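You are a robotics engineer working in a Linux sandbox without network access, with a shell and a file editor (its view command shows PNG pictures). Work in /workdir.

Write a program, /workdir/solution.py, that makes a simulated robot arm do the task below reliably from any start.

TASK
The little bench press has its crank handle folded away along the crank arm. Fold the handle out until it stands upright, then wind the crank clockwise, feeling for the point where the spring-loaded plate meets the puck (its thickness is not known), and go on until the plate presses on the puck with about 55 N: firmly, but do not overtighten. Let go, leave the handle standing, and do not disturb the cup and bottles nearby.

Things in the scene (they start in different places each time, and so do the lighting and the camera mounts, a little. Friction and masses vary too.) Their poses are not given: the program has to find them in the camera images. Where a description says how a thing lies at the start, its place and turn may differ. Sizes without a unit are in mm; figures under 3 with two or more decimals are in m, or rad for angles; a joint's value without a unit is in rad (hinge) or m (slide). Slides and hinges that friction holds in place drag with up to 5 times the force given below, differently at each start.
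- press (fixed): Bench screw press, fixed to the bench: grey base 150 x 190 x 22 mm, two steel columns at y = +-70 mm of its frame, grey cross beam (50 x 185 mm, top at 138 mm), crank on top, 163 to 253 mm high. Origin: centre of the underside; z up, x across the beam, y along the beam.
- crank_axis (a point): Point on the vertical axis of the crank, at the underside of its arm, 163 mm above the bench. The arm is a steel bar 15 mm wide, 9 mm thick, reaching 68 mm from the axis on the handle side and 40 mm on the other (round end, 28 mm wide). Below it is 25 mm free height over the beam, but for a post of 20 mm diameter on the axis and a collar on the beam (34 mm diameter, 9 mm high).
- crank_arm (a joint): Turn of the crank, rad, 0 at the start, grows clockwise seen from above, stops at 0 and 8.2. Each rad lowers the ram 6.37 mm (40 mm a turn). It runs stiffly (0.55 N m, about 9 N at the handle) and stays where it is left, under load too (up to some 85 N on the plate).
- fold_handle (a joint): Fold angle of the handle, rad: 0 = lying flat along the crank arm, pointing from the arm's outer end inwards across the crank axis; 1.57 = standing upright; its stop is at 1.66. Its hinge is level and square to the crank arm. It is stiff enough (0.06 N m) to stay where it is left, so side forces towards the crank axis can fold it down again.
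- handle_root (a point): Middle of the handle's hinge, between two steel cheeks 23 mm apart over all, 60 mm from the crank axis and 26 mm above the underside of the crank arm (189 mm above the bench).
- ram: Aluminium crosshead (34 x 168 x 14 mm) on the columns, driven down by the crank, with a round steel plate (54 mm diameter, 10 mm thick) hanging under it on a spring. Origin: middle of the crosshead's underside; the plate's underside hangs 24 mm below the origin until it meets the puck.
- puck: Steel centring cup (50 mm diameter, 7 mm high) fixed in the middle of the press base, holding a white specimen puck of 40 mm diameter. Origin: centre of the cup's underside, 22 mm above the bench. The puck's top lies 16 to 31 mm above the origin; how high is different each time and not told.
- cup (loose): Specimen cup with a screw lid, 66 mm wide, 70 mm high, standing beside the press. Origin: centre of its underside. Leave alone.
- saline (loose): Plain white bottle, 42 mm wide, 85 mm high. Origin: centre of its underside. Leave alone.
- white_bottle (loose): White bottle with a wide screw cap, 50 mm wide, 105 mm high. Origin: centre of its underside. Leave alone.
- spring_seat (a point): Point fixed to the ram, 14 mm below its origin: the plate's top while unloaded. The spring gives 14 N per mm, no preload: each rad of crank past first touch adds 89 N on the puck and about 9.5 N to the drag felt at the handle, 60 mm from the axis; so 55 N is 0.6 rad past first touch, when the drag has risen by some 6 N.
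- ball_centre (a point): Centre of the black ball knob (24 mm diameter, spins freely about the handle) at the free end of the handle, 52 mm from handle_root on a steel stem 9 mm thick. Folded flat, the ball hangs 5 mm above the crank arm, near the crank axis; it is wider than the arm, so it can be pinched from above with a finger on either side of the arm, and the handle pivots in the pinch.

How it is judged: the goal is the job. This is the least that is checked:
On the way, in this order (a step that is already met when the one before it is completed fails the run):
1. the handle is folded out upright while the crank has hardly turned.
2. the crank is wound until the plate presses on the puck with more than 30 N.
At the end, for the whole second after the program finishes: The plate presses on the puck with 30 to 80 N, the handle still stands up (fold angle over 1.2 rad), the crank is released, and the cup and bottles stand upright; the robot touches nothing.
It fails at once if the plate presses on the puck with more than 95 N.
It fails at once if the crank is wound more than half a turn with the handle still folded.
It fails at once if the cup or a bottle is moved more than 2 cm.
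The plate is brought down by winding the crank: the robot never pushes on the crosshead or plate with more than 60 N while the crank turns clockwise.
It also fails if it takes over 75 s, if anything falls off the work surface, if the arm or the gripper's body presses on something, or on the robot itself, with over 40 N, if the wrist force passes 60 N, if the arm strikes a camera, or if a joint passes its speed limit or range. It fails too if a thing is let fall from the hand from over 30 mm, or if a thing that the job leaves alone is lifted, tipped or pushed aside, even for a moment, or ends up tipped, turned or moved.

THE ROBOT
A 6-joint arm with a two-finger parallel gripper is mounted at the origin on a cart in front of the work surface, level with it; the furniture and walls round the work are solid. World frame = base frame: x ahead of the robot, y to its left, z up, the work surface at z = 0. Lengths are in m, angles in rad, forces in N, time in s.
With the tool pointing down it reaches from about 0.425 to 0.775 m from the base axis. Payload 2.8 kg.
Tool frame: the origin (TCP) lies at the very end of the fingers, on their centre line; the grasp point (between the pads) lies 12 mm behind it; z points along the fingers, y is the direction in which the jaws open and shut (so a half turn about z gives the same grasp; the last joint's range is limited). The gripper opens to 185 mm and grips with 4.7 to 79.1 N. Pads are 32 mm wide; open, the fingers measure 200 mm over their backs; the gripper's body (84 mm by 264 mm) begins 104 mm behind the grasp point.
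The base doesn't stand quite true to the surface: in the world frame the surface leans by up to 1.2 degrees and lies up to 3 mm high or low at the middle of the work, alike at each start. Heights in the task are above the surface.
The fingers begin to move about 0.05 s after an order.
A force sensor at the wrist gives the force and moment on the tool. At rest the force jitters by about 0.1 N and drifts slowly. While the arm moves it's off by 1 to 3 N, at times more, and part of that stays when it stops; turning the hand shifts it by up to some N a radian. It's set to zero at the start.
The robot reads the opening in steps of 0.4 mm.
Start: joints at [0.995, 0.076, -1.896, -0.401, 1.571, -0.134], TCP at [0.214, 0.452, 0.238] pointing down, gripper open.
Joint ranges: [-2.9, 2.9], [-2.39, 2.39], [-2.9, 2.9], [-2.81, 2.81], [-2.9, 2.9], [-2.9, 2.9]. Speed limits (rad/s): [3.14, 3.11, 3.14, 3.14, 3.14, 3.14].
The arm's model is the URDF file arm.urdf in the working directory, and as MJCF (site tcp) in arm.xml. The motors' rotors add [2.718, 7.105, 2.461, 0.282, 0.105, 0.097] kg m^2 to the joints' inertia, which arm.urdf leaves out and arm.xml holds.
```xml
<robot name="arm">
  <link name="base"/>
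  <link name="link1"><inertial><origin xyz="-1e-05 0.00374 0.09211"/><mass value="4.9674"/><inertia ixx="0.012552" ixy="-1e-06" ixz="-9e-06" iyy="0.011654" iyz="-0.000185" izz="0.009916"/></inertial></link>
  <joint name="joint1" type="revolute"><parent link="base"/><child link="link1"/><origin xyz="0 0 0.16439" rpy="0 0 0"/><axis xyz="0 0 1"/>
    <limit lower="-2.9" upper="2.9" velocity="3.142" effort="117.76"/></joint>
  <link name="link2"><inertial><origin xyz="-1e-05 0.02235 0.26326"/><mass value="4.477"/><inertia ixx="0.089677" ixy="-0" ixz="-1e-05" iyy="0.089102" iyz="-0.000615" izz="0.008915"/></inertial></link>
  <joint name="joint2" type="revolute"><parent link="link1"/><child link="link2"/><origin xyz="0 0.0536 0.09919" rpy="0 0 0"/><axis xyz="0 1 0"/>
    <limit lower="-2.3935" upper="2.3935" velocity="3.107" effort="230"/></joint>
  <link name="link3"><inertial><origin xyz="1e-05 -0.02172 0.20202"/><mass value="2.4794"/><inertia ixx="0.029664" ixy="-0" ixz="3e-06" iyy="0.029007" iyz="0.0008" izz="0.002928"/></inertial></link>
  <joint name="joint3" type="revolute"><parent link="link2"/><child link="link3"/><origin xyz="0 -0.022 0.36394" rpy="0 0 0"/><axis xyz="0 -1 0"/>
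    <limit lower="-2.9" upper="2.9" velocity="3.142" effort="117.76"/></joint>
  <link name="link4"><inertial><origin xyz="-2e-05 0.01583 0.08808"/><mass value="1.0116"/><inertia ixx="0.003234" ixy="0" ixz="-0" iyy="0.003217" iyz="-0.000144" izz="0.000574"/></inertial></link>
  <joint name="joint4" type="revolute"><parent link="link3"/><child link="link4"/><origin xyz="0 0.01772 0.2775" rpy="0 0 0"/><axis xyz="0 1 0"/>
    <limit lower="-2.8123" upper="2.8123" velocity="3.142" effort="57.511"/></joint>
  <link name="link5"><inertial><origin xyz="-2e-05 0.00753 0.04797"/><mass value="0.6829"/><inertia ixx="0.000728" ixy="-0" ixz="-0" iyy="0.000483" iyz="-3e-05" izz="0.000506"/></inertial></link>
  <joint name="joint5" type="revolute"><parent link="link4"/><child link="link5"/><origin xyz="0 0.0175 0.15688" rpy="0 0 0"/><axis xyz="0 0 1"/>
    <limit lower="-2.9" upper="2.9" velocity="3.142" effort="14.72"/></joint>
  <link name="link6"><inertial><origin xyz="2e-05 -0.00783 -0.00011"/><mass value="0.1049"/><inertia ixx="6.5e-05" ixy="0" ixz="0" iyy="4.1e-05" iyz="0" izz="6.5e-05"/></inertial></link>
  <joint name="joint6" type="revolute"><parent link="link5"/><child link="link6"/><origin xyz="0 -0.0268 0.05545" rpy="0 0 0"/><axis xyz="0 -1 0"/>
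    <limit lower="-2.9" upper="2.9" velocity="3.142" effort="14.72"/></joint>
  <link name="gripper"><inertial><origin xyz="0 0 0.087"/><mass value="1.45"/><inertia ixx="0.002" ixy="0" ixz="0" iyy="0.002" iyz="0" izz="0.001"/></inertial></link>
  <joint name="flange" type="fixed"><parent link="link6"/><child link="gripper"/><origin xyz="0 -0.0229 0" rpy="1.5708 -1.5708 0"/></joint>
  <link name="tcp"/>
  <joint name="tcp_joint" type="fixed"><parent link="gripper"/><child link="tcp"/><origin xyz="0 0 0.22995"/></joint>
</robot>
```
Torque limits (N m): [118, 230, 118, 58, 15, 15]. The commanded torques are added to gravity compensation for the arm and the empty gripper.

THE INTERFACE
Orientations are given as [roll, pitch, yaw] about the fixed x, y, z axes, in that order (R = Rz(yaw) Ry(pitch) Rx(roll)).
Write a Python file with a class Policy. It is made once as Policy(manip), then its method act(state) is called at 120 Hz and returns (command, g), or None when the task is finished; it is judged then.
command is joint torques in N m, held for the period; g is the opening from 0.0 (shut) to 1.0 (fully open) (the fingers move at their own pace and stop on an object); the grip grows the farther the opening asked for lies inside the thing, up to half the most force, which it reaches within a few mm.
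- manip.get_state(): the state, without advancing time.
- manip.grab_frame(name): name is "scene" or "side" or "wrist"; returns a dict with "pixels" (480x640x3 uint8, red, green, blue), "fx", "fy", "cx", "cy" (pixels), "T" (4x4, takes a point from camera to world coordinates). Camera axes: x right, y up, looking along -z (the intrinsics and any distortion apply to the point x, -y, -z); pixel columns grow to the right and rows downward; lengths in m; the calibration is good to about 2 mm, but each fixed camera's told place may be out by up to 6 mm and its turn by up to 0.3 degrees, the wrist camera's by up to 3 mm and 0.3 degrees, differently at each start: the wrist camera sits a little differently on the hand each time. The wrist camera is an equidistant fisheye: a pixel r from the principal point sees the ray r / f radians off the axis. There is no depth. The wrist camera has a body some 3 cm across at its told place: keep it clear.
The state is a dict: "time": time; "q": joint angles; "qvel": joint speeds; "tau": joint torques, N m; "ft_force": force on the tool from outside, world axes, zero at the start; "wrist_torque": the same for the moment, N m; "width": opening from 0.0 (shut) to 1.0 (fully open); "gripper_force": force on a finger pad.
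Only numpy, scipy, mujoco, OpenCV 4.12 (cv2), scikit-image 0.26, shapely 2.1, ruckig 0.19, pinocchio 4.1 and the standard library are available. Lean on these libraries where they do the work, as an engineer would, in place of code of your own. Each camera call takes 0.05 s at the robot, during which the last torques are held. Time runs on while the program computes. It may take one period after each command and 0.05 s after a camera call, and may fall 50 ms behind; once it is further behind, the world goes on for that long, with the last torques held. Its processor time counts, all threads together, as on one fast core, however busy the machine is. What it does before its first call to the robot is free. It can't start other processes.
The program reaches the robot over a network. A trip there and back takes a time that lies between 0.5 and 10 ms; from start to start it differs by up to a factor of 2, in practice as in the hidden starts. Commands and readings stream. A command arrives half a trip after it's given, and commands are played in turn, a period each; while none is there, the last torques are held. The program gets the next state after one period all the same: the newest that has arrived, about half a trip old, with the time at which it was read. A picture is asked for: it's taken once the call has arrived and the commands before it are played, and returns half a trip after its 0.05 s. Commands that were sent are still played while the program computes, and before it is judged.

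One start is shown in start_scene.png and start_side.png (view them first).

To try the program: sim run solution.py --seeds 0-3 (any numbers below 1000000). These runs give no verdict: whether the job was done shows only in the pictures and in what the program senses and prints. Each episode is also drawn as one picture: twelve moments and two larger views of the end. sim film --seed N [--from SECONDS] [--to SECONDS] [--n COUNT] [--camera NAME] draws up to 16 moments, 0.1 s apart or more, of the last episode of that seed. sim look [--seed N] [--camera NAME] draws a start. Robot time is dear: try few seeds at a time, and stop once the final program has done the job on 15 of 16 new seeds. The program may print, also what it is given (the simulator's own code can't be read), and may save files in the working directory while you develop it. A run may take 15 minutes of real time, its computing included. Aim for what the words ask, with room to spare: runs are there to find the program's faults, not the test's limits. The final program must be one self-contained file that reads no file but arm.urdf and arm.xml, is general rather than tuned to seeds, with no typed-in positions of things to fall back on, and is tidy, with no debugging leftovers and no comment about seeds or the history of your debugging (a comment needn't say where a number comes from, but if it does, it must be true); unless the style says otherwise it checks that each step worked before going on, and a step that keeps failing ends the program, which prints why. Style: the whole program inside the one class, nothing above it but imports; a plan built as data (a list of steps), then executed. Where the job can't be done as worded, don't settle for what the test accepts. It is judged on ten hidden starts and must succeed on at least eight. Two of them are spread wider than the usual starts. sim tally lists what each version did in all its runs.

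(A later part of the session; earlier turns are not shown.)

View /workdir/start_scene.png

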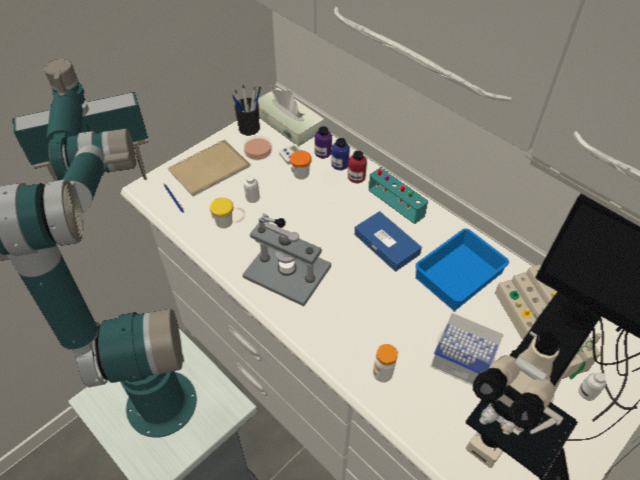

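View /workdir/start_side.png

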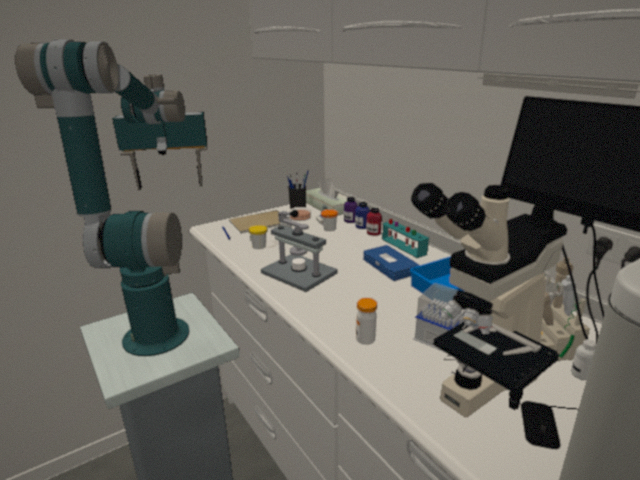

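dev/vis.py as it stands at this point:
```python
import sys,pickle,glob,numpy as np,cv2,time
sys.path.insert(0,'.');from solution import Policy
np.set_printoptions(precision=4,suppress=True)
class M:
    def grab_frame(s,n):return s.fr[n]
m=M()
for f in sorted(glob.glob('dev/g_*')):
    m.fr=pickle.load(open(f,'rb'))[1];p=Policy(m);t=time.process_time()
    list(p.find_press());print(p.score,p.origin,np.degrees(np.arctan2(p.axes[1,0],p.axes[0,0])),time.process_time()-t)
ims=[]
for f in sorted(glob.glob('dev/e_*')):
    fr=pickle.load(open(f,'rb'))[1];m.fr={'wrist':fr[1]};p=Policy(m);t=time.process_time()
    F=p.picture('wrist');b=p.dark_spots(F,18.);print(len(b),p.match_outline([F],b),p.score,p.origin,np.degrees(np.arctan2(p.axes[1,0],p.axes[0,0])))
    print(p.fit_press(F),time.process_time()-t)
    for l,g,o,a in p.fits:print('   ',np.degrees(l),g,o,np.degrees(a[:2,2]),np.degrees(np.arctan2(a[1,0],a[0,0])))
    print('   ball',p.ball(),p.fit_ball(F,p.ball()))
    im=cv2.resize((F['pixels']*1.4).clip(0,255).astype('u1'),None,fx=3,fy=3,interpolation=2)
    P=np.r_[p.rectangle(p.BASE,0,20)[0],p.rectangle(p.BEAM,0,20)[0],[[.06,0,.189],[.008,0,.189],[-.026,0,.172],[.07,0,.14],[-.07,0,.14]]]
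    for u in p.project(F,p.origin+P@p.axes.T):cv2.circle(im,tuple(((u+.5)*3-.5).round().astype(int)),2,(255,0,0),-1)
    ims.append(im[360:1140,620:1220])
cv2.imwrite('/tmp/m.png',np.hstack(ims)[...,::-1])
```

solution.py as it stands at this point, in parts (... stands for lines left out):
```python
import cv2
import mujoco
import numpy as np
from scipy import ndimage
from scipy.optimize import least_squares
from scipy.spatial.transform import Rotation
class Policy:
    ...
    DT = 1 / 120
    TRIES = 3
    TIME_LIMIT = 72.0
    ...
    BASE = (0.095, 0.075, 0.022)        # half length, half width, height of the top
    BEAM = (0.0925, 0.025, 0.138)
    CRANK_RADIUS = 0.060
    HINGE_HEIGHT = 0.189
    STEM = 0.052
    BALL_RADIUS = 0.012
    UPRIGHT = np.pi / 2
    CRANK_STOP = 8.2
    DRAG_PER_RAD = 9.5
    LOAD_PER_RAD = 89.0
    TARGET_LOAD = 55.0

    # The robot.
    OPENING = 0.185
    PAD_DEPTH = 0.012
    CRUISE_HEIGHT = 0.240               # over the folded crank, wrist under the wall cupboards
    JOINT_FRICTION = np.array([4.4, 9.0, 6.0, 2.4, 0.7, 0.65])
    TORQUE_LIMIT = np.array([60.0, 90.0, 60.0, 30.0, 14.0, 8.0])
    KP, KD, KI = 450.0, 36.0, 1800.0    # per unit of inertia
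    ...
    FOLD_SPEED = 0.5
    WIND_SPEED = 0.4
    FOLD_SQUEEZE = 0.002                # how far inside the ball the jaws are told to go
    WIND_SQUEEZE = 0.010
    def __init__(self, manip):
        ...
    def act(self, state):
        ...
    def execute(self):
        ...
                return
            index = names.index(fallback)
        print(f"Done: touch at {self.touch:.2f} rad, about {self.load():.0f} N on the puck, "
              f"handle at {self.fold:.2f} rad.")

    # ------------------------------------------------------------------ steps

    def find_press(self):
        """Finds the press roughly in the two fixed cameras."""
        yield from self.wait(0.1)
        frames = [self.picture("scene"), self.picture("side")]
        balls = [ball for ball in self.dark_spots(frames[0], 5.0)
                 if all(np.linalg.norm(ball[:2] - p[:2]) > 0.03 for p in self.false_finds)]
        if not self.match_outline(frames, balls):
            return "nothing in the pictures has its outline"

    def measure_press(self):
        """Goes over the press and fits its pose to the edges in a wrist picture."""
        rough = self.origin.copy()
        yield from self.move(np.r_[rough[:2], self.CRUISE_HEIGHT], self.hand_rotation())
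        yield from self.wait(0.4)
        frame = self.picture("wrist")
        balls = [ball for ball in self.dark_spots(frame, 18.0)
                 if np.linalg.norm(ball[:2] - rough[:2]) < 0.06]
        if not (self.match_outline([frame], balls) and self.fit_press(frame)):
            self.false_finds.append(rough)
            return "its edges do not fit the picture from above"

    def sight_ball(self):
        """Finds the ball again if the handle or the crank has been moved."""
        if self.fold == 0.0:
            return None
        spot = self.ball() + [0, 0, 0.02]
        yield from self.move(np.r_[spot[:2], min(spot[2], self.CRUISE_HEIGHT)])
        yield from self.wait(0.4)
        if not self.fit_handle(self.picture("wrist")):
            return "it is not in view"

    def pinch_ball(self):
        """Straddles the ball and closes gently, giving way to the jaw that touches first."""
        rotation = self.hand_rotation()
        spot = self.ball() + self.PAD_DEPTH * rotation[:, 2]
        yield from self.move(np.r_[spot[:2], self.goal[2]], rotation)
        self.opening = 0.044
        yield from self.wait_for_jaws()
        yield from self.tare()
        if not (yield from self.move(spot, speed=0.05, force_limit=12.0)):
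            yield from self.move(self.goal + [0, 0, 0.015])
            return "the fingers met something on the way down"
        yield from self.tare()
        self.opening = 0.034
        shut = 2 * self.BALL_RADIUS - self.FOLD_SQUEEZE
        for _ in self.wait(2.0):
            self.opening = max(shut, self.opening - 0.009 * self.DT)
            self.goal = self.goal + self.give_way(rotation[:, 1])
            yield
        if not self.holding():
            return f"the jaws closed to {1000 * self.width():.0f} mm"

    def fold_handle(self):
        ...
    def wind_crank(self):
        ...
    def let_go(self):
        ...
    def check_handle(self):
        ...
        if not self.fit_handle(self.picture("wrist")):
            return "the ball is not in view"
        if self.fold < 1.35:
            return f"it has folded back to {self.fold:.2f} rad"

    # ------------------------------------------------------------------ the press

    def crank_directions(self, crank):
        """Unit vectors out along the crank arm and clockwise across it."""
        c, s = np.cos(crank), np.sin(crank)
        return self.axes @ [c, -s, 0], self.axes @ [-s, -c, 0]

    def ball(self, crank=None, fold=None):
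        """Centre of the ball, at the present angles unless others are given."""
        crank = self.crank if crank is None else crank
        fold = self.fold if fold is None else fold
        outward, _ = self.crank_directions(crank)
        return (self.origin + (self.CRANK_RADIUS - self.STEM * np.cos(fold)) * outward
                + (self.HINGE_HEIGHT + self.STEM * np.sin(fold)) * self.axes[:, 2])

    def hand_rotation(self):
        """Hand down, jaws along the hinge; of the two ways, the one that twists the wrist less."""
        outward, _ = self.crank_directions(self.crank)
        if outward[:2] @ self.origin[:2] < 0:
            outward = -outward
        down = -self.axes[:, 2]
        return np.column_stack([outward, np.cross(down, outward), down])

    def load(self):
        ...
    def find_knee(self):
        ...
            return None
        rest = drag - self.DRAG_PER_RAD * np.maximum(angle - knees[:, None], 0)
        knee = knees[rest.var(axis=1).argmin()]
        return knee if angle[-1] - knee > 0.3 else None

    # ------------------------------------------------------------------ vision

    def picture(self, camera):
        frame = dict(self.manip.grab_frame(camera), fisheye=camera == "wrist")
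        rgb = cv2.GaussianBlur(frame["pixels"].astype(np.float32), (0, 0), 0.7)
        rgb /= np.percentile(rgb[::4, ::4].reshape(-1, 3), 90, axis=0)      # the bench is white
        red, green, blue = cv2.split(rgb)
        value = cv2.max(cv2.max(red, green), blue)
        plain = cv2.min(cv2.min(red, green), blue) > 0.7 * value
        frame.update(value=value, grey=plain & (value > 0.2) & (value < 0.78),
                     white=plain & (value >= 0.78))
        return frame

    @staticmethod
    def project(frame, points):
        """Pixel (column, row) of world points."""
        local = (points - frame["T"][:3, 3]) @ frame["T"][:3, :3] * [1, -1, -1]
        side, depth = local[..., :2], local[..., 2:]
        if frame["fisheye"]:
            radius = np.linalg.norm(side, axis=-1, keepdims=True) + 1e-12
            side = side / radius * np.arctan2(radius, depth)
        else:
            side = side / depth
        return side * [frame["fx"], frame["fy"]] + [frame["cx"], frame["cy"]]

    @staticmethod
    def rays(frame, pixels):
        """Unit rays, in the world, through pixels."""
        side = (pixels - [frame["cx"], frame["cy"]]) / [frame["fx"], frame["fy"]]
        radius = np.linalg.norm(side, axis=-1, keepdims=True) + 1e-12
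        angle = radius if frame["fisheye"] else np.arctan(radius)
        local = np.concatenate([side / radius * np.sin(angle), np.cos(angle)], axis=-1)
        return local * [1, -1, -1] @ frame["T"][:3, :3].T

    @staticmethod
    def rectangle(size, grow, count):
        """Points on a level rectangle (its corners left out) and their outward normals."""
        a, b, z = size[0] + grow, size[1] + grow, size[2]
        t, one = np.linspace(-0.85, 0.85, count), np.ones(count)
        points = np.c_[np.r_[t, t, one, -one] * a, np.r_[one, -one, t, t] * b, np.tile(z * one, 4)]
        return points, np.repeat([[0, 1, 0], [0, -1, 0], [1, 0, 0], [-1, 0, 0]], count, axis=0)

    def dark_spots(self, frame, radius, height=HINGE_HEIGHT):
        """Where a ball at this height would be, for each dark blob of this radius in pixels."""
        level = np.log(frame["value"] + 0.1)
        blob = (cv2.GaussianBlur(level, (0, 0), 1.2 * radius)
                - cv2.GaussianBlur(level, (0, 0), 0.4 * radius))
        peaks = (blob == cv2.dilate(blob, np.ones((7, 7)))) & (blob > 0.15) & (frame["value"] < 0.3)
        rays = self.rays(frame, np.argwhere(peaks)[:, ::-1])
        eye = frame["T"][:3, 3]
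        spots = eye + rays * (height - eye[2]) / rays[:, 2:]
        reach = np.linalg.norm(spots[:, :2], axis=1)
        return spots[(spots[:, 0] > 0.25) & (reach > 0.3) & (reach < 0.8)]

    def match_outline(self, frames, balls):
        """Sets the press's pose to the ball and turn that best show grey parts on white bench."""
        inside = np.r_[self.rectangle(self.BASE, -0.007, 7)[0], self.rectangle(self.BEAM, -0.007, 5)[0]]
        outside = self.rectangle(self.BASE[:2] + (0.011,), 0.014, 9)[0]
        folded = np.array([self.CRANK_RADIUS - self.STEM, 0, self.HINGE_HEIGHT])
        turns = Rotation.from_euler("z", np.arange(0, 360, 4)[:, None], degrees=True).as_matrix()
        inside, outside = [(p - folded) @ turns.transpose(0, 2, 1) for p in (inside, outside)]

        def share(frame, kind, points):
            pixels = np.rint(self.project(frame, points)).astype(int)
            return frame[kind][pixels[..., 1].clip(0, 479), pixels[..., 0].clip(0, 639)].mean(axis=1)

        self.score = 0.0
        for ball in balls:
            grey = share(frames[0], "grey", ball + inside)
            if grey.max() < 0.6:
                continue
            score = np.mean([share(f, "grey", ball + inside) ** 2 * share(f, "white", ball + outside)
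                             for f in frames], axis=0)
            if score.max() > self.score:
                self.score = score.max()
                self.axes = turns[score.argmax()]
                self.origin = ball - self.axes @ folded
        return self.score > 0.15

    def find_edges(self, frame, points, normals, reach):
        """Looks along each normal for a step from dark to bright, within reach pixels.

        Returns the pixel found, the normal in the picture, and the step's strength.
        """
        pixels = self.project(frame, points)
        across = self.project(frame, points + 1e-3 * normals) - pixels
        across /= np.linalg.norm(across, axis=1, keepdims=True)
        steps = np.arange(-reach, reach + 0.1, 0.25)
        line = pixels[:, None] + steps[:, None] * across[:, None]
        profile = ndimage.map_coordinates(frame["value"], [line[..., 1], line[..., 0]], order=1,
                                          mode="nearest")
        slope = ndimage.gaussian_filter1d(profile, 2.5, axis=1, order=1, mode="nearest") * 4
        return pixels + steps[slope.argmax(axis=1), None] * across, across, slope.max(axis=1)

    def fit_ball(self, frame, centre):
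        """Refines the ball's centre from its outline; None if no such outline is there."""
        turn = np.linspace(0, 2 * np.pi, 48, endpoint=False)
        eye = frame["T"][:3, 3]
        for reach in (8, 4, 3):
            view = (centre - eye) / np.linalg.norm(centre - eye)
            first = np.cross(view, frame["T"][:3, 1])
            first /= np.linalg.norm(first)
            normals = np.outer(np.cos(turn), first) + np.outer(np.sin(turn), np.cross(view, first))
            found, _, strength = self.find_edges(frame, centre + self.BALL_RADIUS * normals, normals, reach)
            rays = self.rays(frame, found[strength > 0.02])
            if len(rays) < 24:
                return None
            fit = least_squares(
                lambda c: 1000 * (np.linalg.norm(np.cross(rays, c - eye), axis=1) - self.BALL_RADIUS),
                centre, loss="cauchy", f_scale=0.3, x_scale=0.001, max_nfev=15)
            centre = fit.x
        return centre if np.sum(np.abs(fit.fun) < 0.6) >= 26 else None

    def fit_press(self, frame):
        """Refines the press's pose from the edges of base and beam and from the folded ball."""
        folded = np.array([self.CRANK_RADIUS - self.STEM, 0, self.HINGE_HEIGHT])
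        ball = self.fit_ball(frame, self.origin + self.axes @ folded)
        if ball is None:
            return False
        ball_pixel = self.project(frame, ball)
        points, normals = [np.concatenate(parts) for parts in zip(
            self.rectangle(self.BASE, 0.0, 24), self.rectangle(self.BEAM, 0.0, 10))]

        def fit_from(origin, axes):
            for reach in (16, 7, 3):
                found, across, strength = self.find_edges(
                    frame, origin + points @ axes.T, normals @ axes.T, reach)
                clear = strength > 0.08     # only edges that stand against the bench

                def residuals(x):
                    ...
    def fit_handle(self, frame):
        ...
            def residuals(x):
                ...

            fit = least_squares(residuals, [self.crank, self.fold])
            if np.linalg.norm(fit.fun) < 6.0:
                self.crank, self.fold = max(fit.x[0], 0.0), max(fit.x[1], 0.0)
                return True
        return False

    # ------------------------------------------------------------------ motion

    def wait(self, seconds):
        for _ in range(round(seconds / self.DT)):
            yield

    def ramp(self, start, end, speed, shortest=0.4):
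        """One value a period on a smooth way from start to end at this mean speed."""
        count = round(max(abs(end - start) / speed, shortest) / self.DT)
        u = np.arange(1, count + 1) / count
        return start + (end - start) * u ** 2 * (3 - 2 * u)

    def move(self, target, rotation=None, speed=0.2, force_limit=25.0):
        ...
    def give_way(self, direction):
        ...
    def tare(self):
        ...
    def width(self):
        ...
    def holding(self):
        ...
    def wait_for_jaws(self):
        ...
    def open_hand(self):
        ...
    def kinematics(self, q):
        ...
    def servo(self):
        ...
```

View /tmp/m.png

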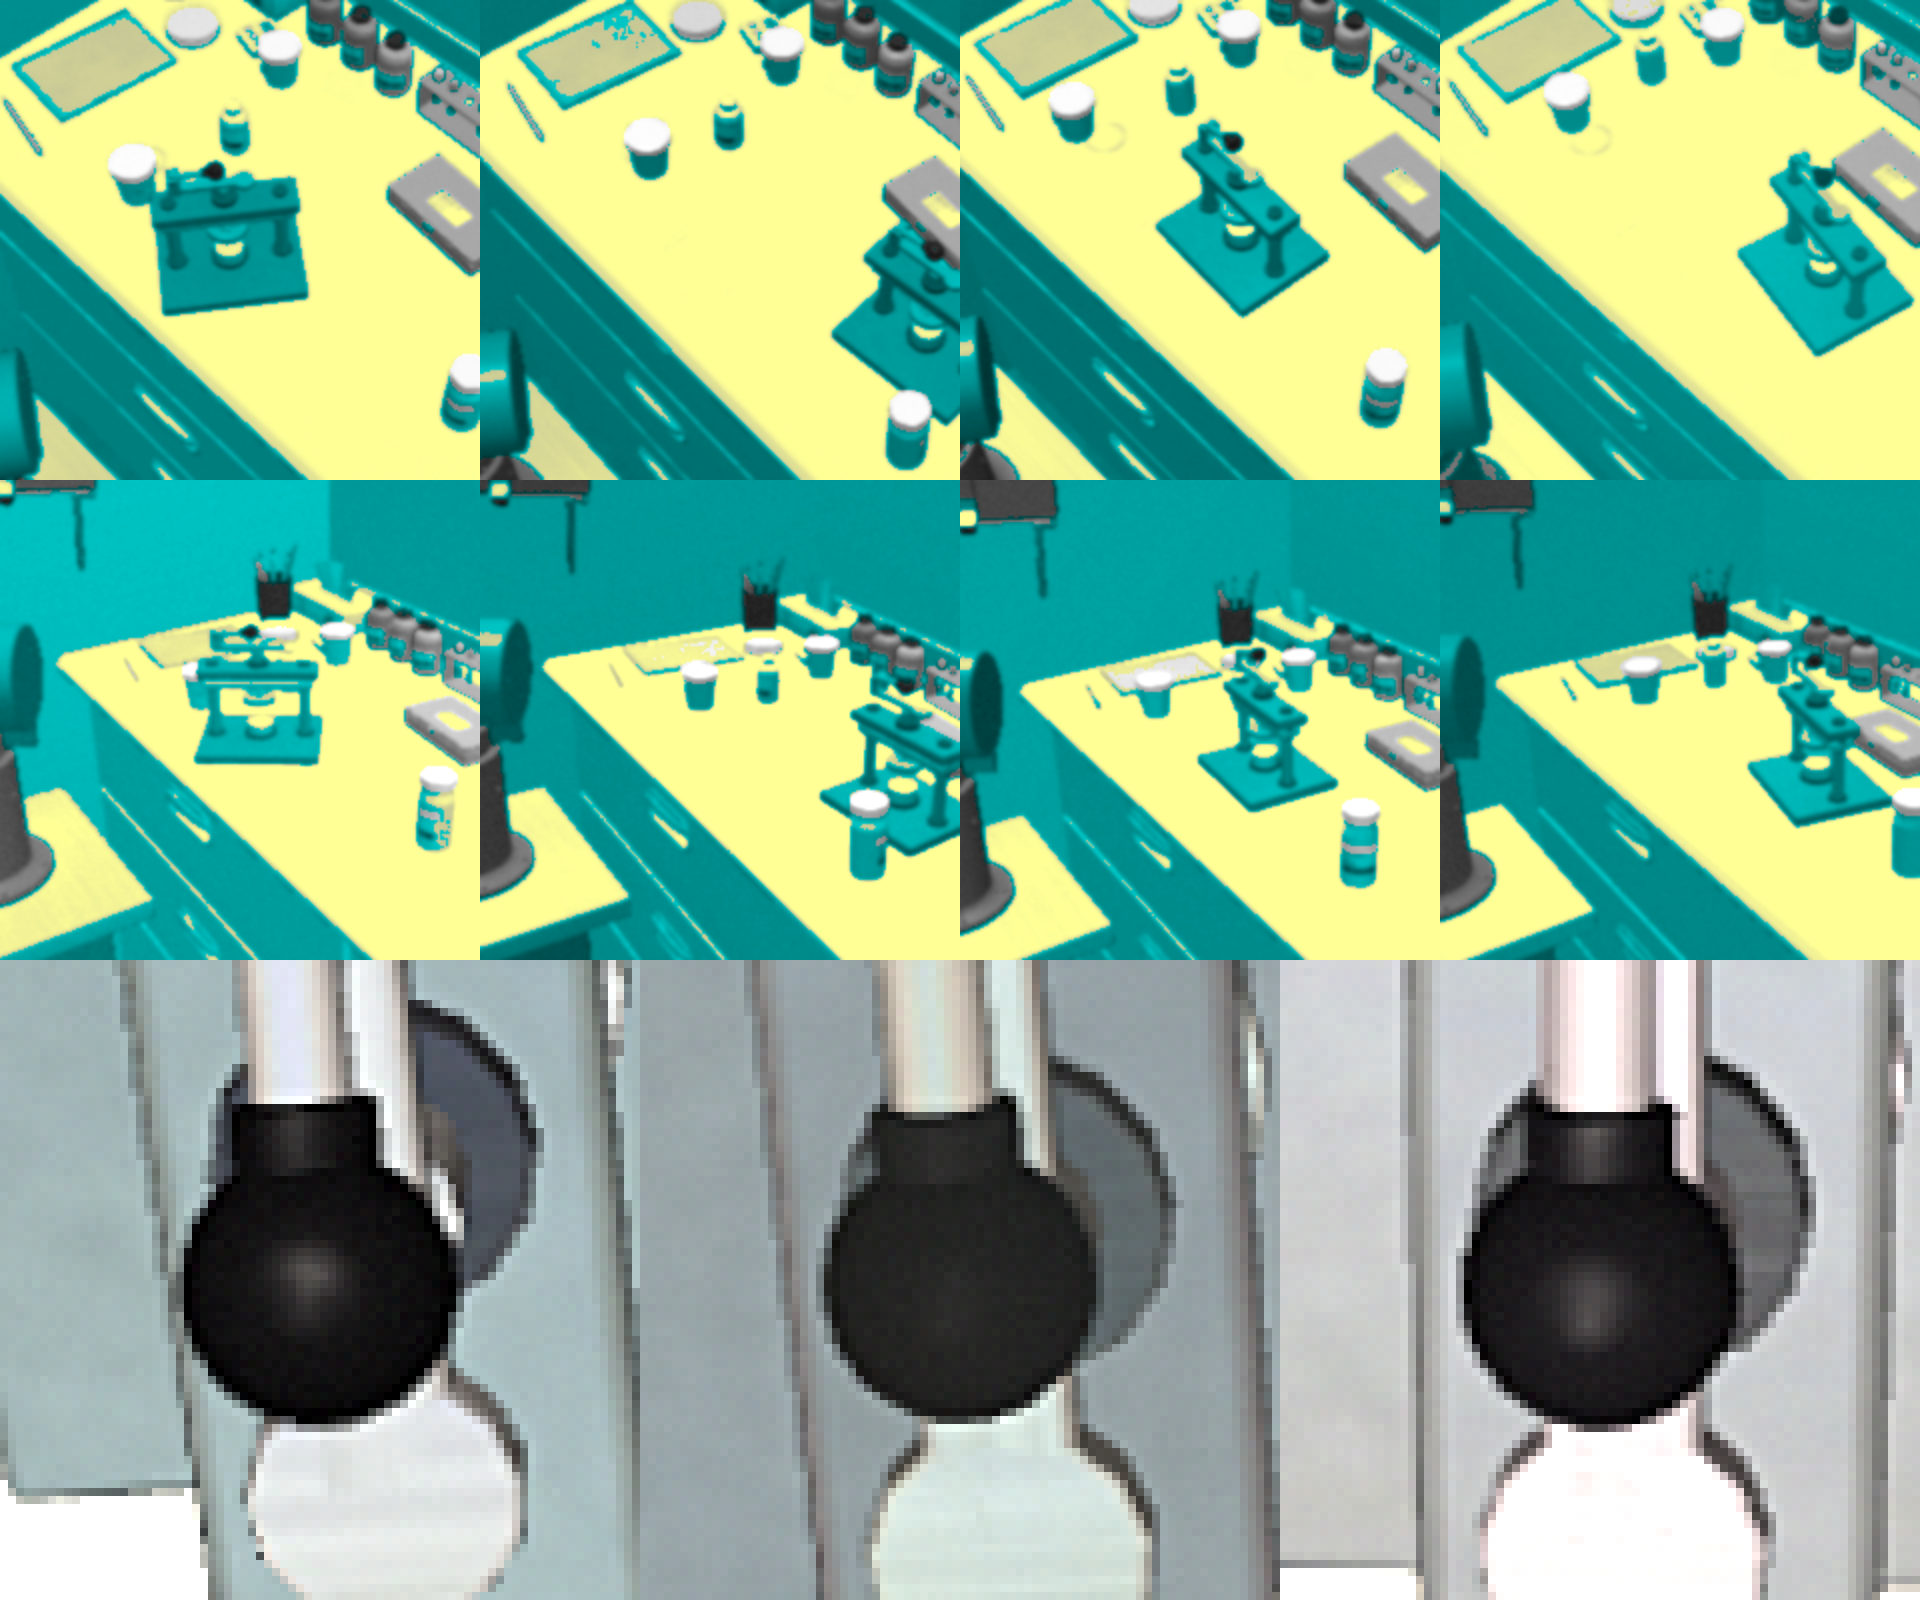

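```bash
cd /workdir; cat > /tmp/ed.py <<'E'
s=open('solution.py').read()
def cut(a,b,new):
    global s
    i=s.index(a);j=s.index(b,i);s=s[:i]+new+s[j:]
cut('    def find_press','    def pinch_ball','''    def find_press(self):
        """Finds the press roughly in the two fixed cameras."""
        yield from self.settle()
        frames = [self.picture("scene"), self.picture("side")]
        if not self.match_outline(frames, np.arange(0.25, 0.9, 0.005), np.arange(-0.6, 0.6, 0.005)):
            return "nothing in the pictures has its outline"

    def measure_press(self):
        """Goes over the press, fits its pose to a wrist picture and sees where the handle is."""
        rough = self.origin
        if not (yield from self.move(np.r_[rough[:2], self.CRUISE_HEIGHT], self.hand_rotation())):
            return "the hand met something on the way"
        yield from self.settle()
        frame = self.picture("wrist")
        near = np.arange(-0.17, 0.17, 0.003)
        if not (self.match_outline([frame], rough[0] + near, rough[1] + near) and self.fit_press(frame)):
            self.false_finds.append(rough)
            return "its edges do not fit the picture from above"
        ahead, behind = self.ball_scores(frame, self.ball(np.array([0.0, np.pi])))
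        if max(ahead, behind) < self.BALL_SCORE:
            return "the ball is not where a folded handle would have it"
        if behind > ahead:
            self.axes = self.axes * [-1, -1, 1]

    def sight_ball(self):
        """Finds the ball again if the handle has been moved."""
        if self.fold == 0.0:
            return None
        yield from self.move(np.r_[self.ball()[:2], self.CRUISE_HEIGHT])
        yield from self.settle()
        if not self.fit_handle(self.picture("wrist")):
            return "it is not in view"

''')
cut('    def crank_directions','    def hand_rotation','''    def crank_directions(self, crank):
        """Unit vectors out along the crank arm and clockwise across it."""
        c, s = np.cos(crank)[..., None], np.sin(crank)[..., None]
        x, y, _ = self.axes.T
        return c * x - s * y, -s * x - c * y

    def ball(self, crank=None, fold=None):
        """Centre of the ball, at the present angles unless others (or arrays of them) are given."""
        outward, _ = self.crank_directions(self.crank if crank is None else crank)
        fold = np.asarray(self.fold if fold is None else fold)[..., None]
        return (self.origin + (self.CRANK_RADIUS - self.STEM * np.cos(fold)) * outward
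                + (self.HINGE_HEIGHT + self.STEM * np.sin(fold)) * self.axes[:, 2])

''')
cut('    def picture','    # ------------------------------------------------------------------ motion','''    def picture(self, camera):
        """A camera frame with its brightness, relative to the white bench, and colour masks."""
        frame = dict(self.manip.grab_frame(camera), fisheye=camera == "wrist")
        rgb = cv2.GaussianBlur(frame["pixels"].astype(np.float32), (0, 0), 0.7)
        rgb /= np.percentile(rgb[::4, ::4].reshape(-1, 3), 90, axis=0)
        red, green, blue = cv2.split(rgb)
        value = cv2.max(cv2.max(red, green), blue)
        plain = cv2.min(cv2.min(red, green), blue) > 0.7 * value
        frame.update(value=value, grey=np.float32(plain & (value > 0.2) & (value < 0.78)),
                     white=np.float32(plain & (value >= 0.78)))
        return frame

    @staticmethod
    def project(frame, points):
        """Pixel (column, row) of world points."""
        local = (points - frame["T"][:3, 3]) @ frame["T"][:3, :3] * [1, -1, -1]
        side, depth = local[..., :2], local[..., 2:]
        if frame["fisheye"]:
            radius = np.linalg.norm(side, axis=-1, keepdims=True) + 1e-12
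            side = side / radius * np.arctan2(radius, depth)
        else:
            side = side / depth
        return side * [frame["fx"], frame["fy"]] + [frame["cx"], frame["cy"]]

    @staticmethod
    def sample(image, pixels):
        return ndimage.map_coordinates(image, [pixels[..., 1], pixels[..., 0]], order=1)

    @staticmethod
    def rectangle(size, grow, count):
        """Points on a level rectangle (its corners left out) and their outward normals."""
        a, b, z = size[0] + grow, size[1] + grow, size[2]
        t, one = np.linspace(-0.85, 0.85, count), np.ones(count)
        points = np.c_[np.r_[t, t, one, -one] * a, np.r_[one, -one, t, t] * b, np.tile(z * one, 4)]
        return points, np.repeat([[0, 1, 0], [0, -1, 0], [1, 0, 0], [-1, 0, 0]], count, axis=0)

    def match_outline(self, frames, xs, ys):
        """Sets the press's pose to where base and beam look grey with white bench around them."""
        cell = xs[1] - xs[0]
        grid = np.stack(np.meshgrid(xs, ys, [0.0], indexing="ij"), axis=-1)[:, :, 0]
        parts = [("grey", self.rectangle(self.BASE, -0.008, 9)[0]),
                 ("grey", self.rectangle(self.BEAM, -0.008, 7)[0]),
                 ("white", self.rectangle(self.BASE, 0.012, 11)[0])]
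        maps = [np.mean([self.sample(f[kind], self.project(f, grid + [0, 0, points[0, 2]]))
                         for f in frames], axis=0) for kind, points in parts]
        pad = round(0.14 / cell)
        centres = grid[pad:-pad, pad:-pad]
        rows, columns = centres.shape[:2]
        allowed = np.linalg.norm(centres, axis=-1) < 0.8
        for place in self.false_finds:
            allowed &= np.linalg.norm(centres - place, axis=-1) > 0.04

        best = 0.0
        for degrees in range(0, 180, 3):
            axes = Rotation.from_euler("z", degrees, degrees=True).as_matrix()
            score = np.float32(allowed)
            for plane, (_, points) in zip(maps, parts):
                shifts = pad + np.rint(points @ axes.T / cell).astype(int)
                score *= sum(plane[i:i + rows, j:j + columns] for i, j, _ in shifts) / len(points)
            if score.max() > best:
                best = score.max()
                self.origin, self.axes = centres.reshape(-1, 3)[score.argmax()], axes
        self.score = best
        return best > 0.2

    def find_edges(self, frame, points, normals, reach):
        """Looks along each normal for a step from dark to bright, within reach pixels.

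        Returns the pixels found, the normals in the picture, and the steps' strength.
        """
        pixels = self.project(frame, points)
        across = self.project(frame, points + 1e-3 * normals) - pixels
        across /= np.linalg.norm(across, axis=1, keepdims=True)
        steps = np.arange(-reach, reach + 0.1, 0.25)
        profile = self.sample(frame["value"], pixels[:, None] + steps[:, None] * across[:, None])
        slope = 4 * ndimage.gaussian_filter1d(profile, 2.5, axis=1, order=1, mode="nearest")
        return pixels + steps[slope.argmax(axis=1), None] * across, across, slope.max(axis=1)

    def fit_press(self, frame):
        """Refines the press's pose, lean included, from the edges of its base and beam."""
        points, normals = [np.concatenate(parts) for parts in zip(
            self.rectangle(self.BASE, 0.0, 24), self.rectangle(self.BEAM, 0.0, 12))]
        origin, axes = self.origin, self.axes
        for reach in (14, 7, 3, 3):
            found, across, strength = self.find_edges(frame, origin + points @ axes.T, normals @ axes.T, reach)
            clear = strength > (0.08 if reach > 3 else 0.015)   # faint edges only once close

            def residuals(x):
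                turned = Rotation.from_rotvec(x[3:]).as_matrix() @ axes
                seen = self.project(frame, origin + x[:3] + points[clear] @ turned.T)
                return np.r_[np.sum((seen - found[clear]) * across[clear], axis=1), turned[:2, 2] / 0.02]

            fit = least_squares(residuals, np.zeros(6), loss="soft_l1" if reach > 7 else "cauchy",
                                f_scale=reach / 5, x_scale=0.01, max_nfev=12)
            origin, axes = origin + fit.x[:3], Rotation.from_rotvec(fit.x[3:]).as_matrix() @ axes
        self.origin, self.axes = origin, axes
        self.good = np.sum(np.abs(fit.fun) < 1.0)
        return np.sum(np.abs(fit.fun) < 1.0) >= 60 and axes[2, 2] > np.cos(0.05) and abs(origin[2]) < 0.02

    def ball_scores(self, frame, centres):
        """How well a dark disc with brighter surroundings shows at each place, up to 1."""
        turn = np.linspace(0, 2 * np.pi, 24, endpoint=False)
        ring = np.c_[np.cos(turn), np.sin(turn)]
        pixels = self.project(frame, centres)[:, None]
        radius = frame["fx"] * self.BALL_RADIUS / np.linalg.norm(centres - frame["T"][:3, 3], axis=1)
        inner, outer = [self.sample(frame["value"], pixels + (radius[:, None, None] + gap) * ring)
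                        for gap in (-2.0, 2.0)]
        return np.mean((outer - inner) / (outer + inner + 0.05), axis=1)

    def fit_handle(self, frame):
        """Updates the crank and fold angles from the ball's place in a wrist picture."""
        crank, fold = [a.ravel() for a in np.meshgrid(
            np.arange(max(self.crank - 0.3, 0.0), self.crank + 0.3, 0.01), np.arange(0.0, 1.72, 0.01))]
        scores = self.ball_scores(frame, self.ball(crank, fold))
        best = np.argmax(scores - 0.1 * np.abs(crank - self.crank))
        self.score = scores[best]
        if scores[best] < self.BALL_SCORE:
            return False
        self.crank, self.fold = crank[best], fold[best]
        return True

''')
s=s.replace('''    def ramp(self''','''    def settle(self):
        """Comes to rest and drops the integral, so the arm stays put while a picture is worked on."""
        yield from self.wait(0.4)
        self.integral = np.zeros(6)
        yield from self.wait(0.1)

    def ramp(self''')
s=s.replace('''        yield from self.wait(0.4)
        if not self.fit_handle''','''        yield from self.settle()
        if not self.fit_handle''')
s=s.replace('''    TARGET_LOAD = 55.0
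''','''    TARGET_LOAD = 55.0
    BALL_SCORE = 0.2                    # least rim contrast that counts as the ball
''')
open('solution.py','w').write(s)
E
python /tmp/ed.py
cat > dev/vis.py <<'E'
import sys,pickle,glob,numpy as np,cv2,time
sys.path.insert(0,'.');from solution import Policy
np.set_printoptions(precision=4,suppress=True)
class M:
    def grab_frame(s,n):return s.fr[n]
m=M()
for f in sorted(glob.glob('dev/g_*')):
    m.fr=pickle.load(open(f,'rb'))[1];p=Policy(m);t=time.process_time()
    list(p.find_press());print(p.score,p.origin,np.degrees(np.arctan2(p.axes[1,0],p.axes[0,0])),time.process_time()-t)
    p.false_finds=[p.origin+[a,b,0] for a in(-.05,0,.05) for b in(-.05,0,.05)];list(p.find_press());print('    second',p.score,p.origin)
ims=[]
for f in sorted(glob.glob('dev/e_*')):
    L,fr=pickle.load(open(f,'rb'));m.fr={'wrist':fr[1]};p=Policy(m);t=time.process_time()
    r=L[L[:,1]==1][-1,47:50];near=np.arange(-.17,.17,.003)
    F=p.picture('wrist');print(p.match_outline([F],r[0]+near,r[1]+near),p.score,p.origin,np.degrees(np.arctan2(p.axes[1,0],p.axes[0,0])))
    print(p.fit_press(F),time.process_time()-t);a=p.axes
    print('   ',p.good,p.origin,np.degrees(a[:2,2]),np.degrees(np.arctan2(a[1,0],a[0,0])),p.ball_scores(F,p.ball(np.array([0,np.pi]))))
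    t=time.process_time();print(p.fit_handle(F),p.crank,p.fold,p.score,time.process_time()-t)
    im=cv2.resize((F['pixels']*1.4).clip(0,255).astype('u1'),None,fx=3,fy=3,interpolation=2)
    P=np.r_[p.rectangle(p.BASE,0,20)[0],p.rectangle(p.BEAM,0,20)[0],[[.06,0,.189],[.008,0,.189],[-.026,0,.172],[.07,0,.14],[-.07,0,.14]]]
    for u in p.project(F,p.origin+P@p.axes.T):cv2.circle(im,tuple(((u+.5)*3-.5).round().astype(int)),2,(255,0,0),-1)
    ims.append(im[360:1140,620:1220])
cv2.imwrite('/tmp/m.png',np.hstack(ims)[...,::-1])
E
python dev/vis.py
```

View /tmp/m.png

```text
0.64306575 [0.445 0.085 0.   ] 147.0 0.2824630079999997
    second 0.20333917 [ 0.405 -0.005  0.   ]
0.6610002 [ 0.54  -0.185  0.   ] 96.00000000000001 0.2549026699999999
    second 0.2403584 [ 0.49  -0.275  0.   ]
0.77055085 [0.495 0.045 0.   ] 84.0 0.3113075379999999
    second 0.2929782 [0.51  0.135 0.   ]
0.686046 [ 0.53 -0.09  0.  ] 78.0 0.2865322479999999
    second 0.30536327 [ 0.55  -0.005  0.   ]
True 0.8766234 [0.495  0.0438 0.    ] 84.0
False 0.3407191310000002
    104 [ 0.4979  0.0437 -0.0011] [-0.1302  3.1438] 85.44320945941536 [0.0177 0.2005]
False 0.0 0.0 0.087334394 0.043591486999999596
True 0.90909094 [0.4468 0.1028 0.    ] 144.0
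True 0.3671463370000003
    133 [ 0.4526  0.1035 -0.002 ] [-0.4699  0.6429] 143.95004406312182 [0.3583 0.0111]
True 0.0 0.12 0.49143088 0.045822000999999446
True 0.90909094 [ 0.5507 -0.1744  0.    ] 92.99999999999999
True 0.2216657590000004
    135 [ 0.5505 -0.175   0.0024] [-0.2546  1.129 ] 94.92645407788501 [0.2826 0.0177]
True 0.06 0.26 0.55269736 0.04722197099999992
```

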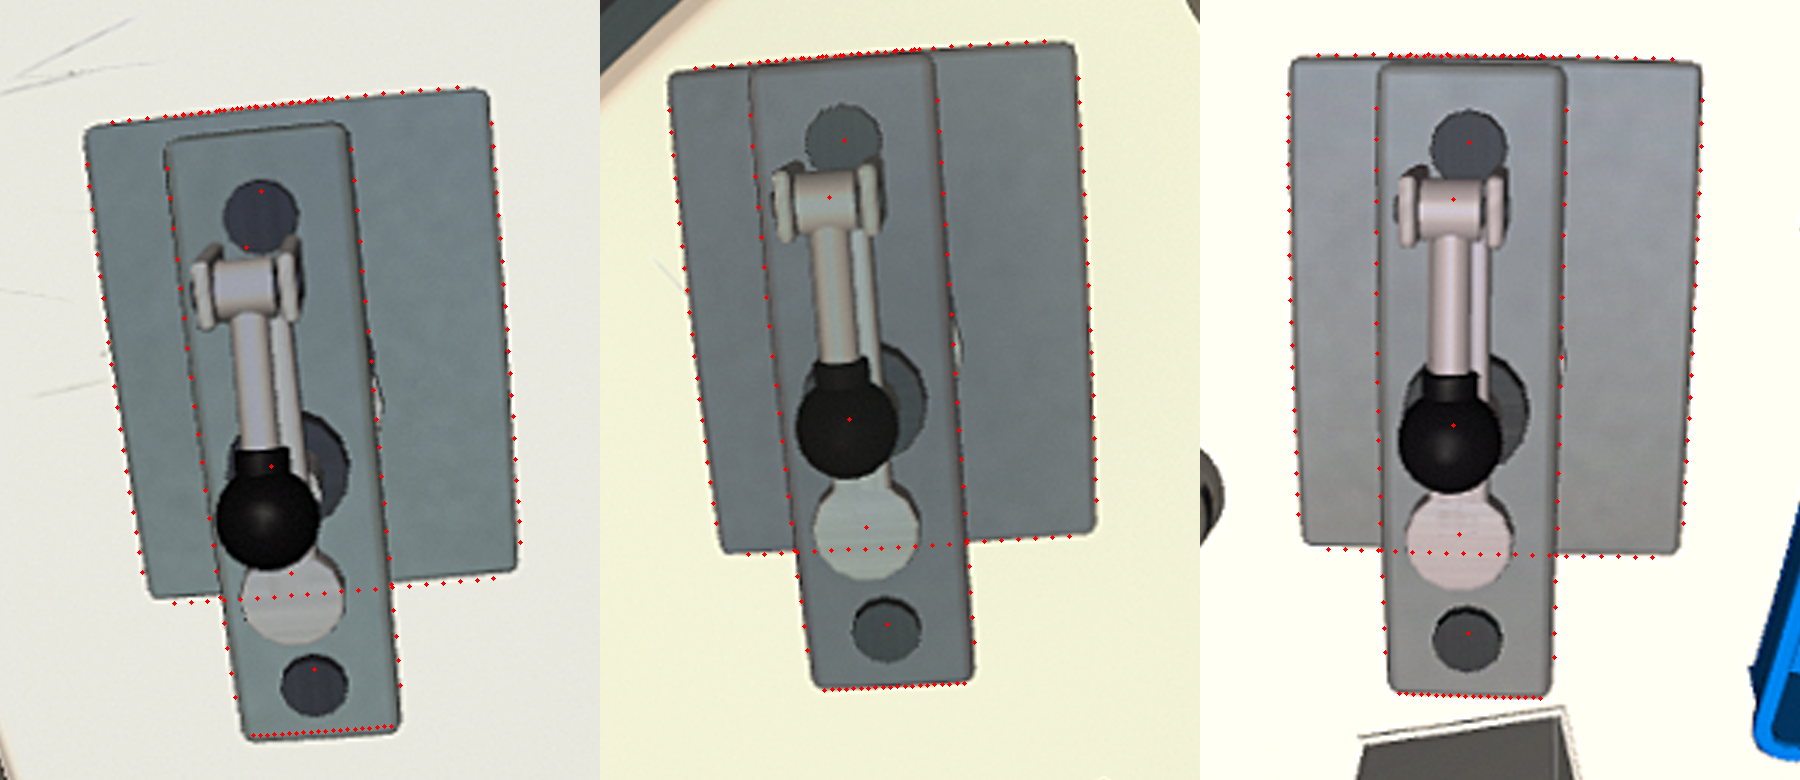

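```bash
cd /workdir; cat > /tmp/ed.py <<'E'
s=open('solution.py').read()
def cut(a,b,new):
    global s
    i=s.index(a);j=s.index(b,i);s=s[:i]+new+s[j:]
cut('        ahead, behind =','    def sight_ball','''        ball = self.find_folded_ball(frame)
        if ball is None:
            return "the ball is not where a folded handle would have it"
        if (ball - self.origin) @ self.axes[:, 0] < 0:      # the ball lies on the hinge's side
            self.axes = self.axes * [-1, -1, 1]
        if not self.fit_press(frame, self.project(frame, ball)):
            return "its ball and its edges do not agree"

''')
cut('    def fit_press','    def ball_scores','''    def fit_press(self, frame, ball_pixel=None):
        """Refines the press's pose, lean included, from its edges and, if known, the folded ball."""
        base, base_normals = self.rectangle(self.BASE, 0.0, 24)
        beam, beam_normals = self.rectangle(self.BEAM, 0.0, 12)
        folded = [self.CRANK_RADIUS - self.STEM, 0, self.HINGE_HEIGHT]
        for reach in (12, 6, 3) if ball_pixel is None else (4, 3):
            # Of the beam, only edges that stand against the bench are clear.
            eye = (frame["T"][:3, 3] - self.origin) @ self.axes
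            behind = eye + (beam - eye) * (eye[2] - self.BASE[2]) / (eye[2] - self.BEAM[2])
            clear = np.any(np.abs(behind[:, :2]) > np.add(self.BASE[:2], 0.012), axis=1)
            points, normals = np.r_[base, beam[clear]], np.r_[base_normals, beam_normals[clear]]
            found, across, strength = self.find_edges(
                frame, self.origin + points @ self.axes.T, normals @ self.axes.T, reach)
            points, found, across = [a[strength > 0.08] for a in (points, found, across)]

            def pose(x):
                return self.origin + x[:3], Rotation.from_rotvec(x[3:]).as_matrix() @ self.axes

            def residuals(x):
                origin, axes = pose(x)
                seen = self.project(frame, origin + np.r_[points, [folded]] @ axes.T)
                ball = [] if ball_pixel is None else np.tile(seen[-1] - ball_pixel, 10)
                return np.r_[np.sum((seen[:-1] - found) * across, axis=1), ball, axes[:2, 2] / 0.015]

            fit = least_squares(residuals, np.zeros(6), loss="soft_l1", f_scale=reach / 6,
                                x_scale=0.01, max_nfev=12)
            self.origin, self.axes = pose(fit.x)
        self.good = np.sum(np.abs(fit.fun[:len(points)]) < 1.2)
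        return (np.sum(np.abs(fit.fun[:len(points)]) < 1.2) >= 50
                and self.axes[2, 2] > np.cos(0.05) and abs(self.origin[2]) < 0.02)

    def find_folded_ball(self, frame):
        """Centre of the ball, looked for near the crank axis at the height of the hinge."""
        x, y = np.mgrid[-0.018:0.018:0.0004, -0.008:0.008:0.0004].reshape(2, -1)
        centres = self.origin + np.c_[x, y, np.full_like(x, self.HINGE_HEIGHT)] @ self.axes.T
        scores = self.ball_scores(frame, centres)
        self.score = scores.max()
        if scores.max() < self.BALL_SCORE:
            return None
        return centres[scores > 0.9 * scores.max()].mean(axis=0)

''')
s=s.replace("return best > 0.2","return best > 0.35")
open('solution.py','w').write(s)
s=open('dev/vis.py').read()
s=s.replace("    t=time.process_time();print(p.fit_handle","""    b=p.find_folded_ball(F);print('   ball',(b-p.origin)@p.axes,p.score);print(p.fit_press(F,p.project(F,b)));a=p.axes;print('   ',p.good,p.origin,np.degrees(a[:2,2]),np.degrees(np.arctan2(a[1,0],a[0,0])))
    t=time.process_time();print(p.fit_handle""")
open('dev/vis.py','w').write(s)
E
python /tmp/ed.py; python dev/vis.py | tail -21
```

View /tmp/m.png

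```text
True 0.8766234 [0.495  0.0438 0.    ] 84.0
True 0.18928955300000005
    102 [ 0.498   0.0446 -0.0016] [-0.4668  0.3607] 85.32021808292747 [0.2039 0.0441]
   ball [0.0031 0.0021 0.189 ] 0.68038636
True
    88 [ 0.4982  0.0452 -0.0019] [-1.25   -1.1918] 85.39171207715806
True 0.0 0.03 0.6819117 0.0479973600000001
True 0.90909094 [0.4468 0.1028 0.    ] 144.0
True 0.19032869900000016
    100 [ 0.4526  0.1034 -0.0022] [-0.3308  0.5722] 143.89609295117793 [0.3952 0.0181]
   ball [0.0065 0.0008 0.189 ] 0.49752247
True
    100 [ 0.4525  0.1035 -0.0024] [-0.0962  0.1144] 143.92785854666278
True 0.0 0.02 0.4985393 0.02915567900000049
True 0.90909094 [ 0.5507 -0.1744  0.    ] 92.99999999999999
True 0.20967290299999952
    99 [ 0.5504 -0.1749  0.0012] [-0.2033  0.3942] 94.85563375833628 [0.4286 0.022 ]
   ball [0.0062 0.0006 0.189 ] 0.6244555
True
    99 [ 0.5504 -0.1747  0.001 ] [-0.3375 -0.2159] 94.9012782478152
True 0.0 0.02 0.6273462 0.037801420000000086
```

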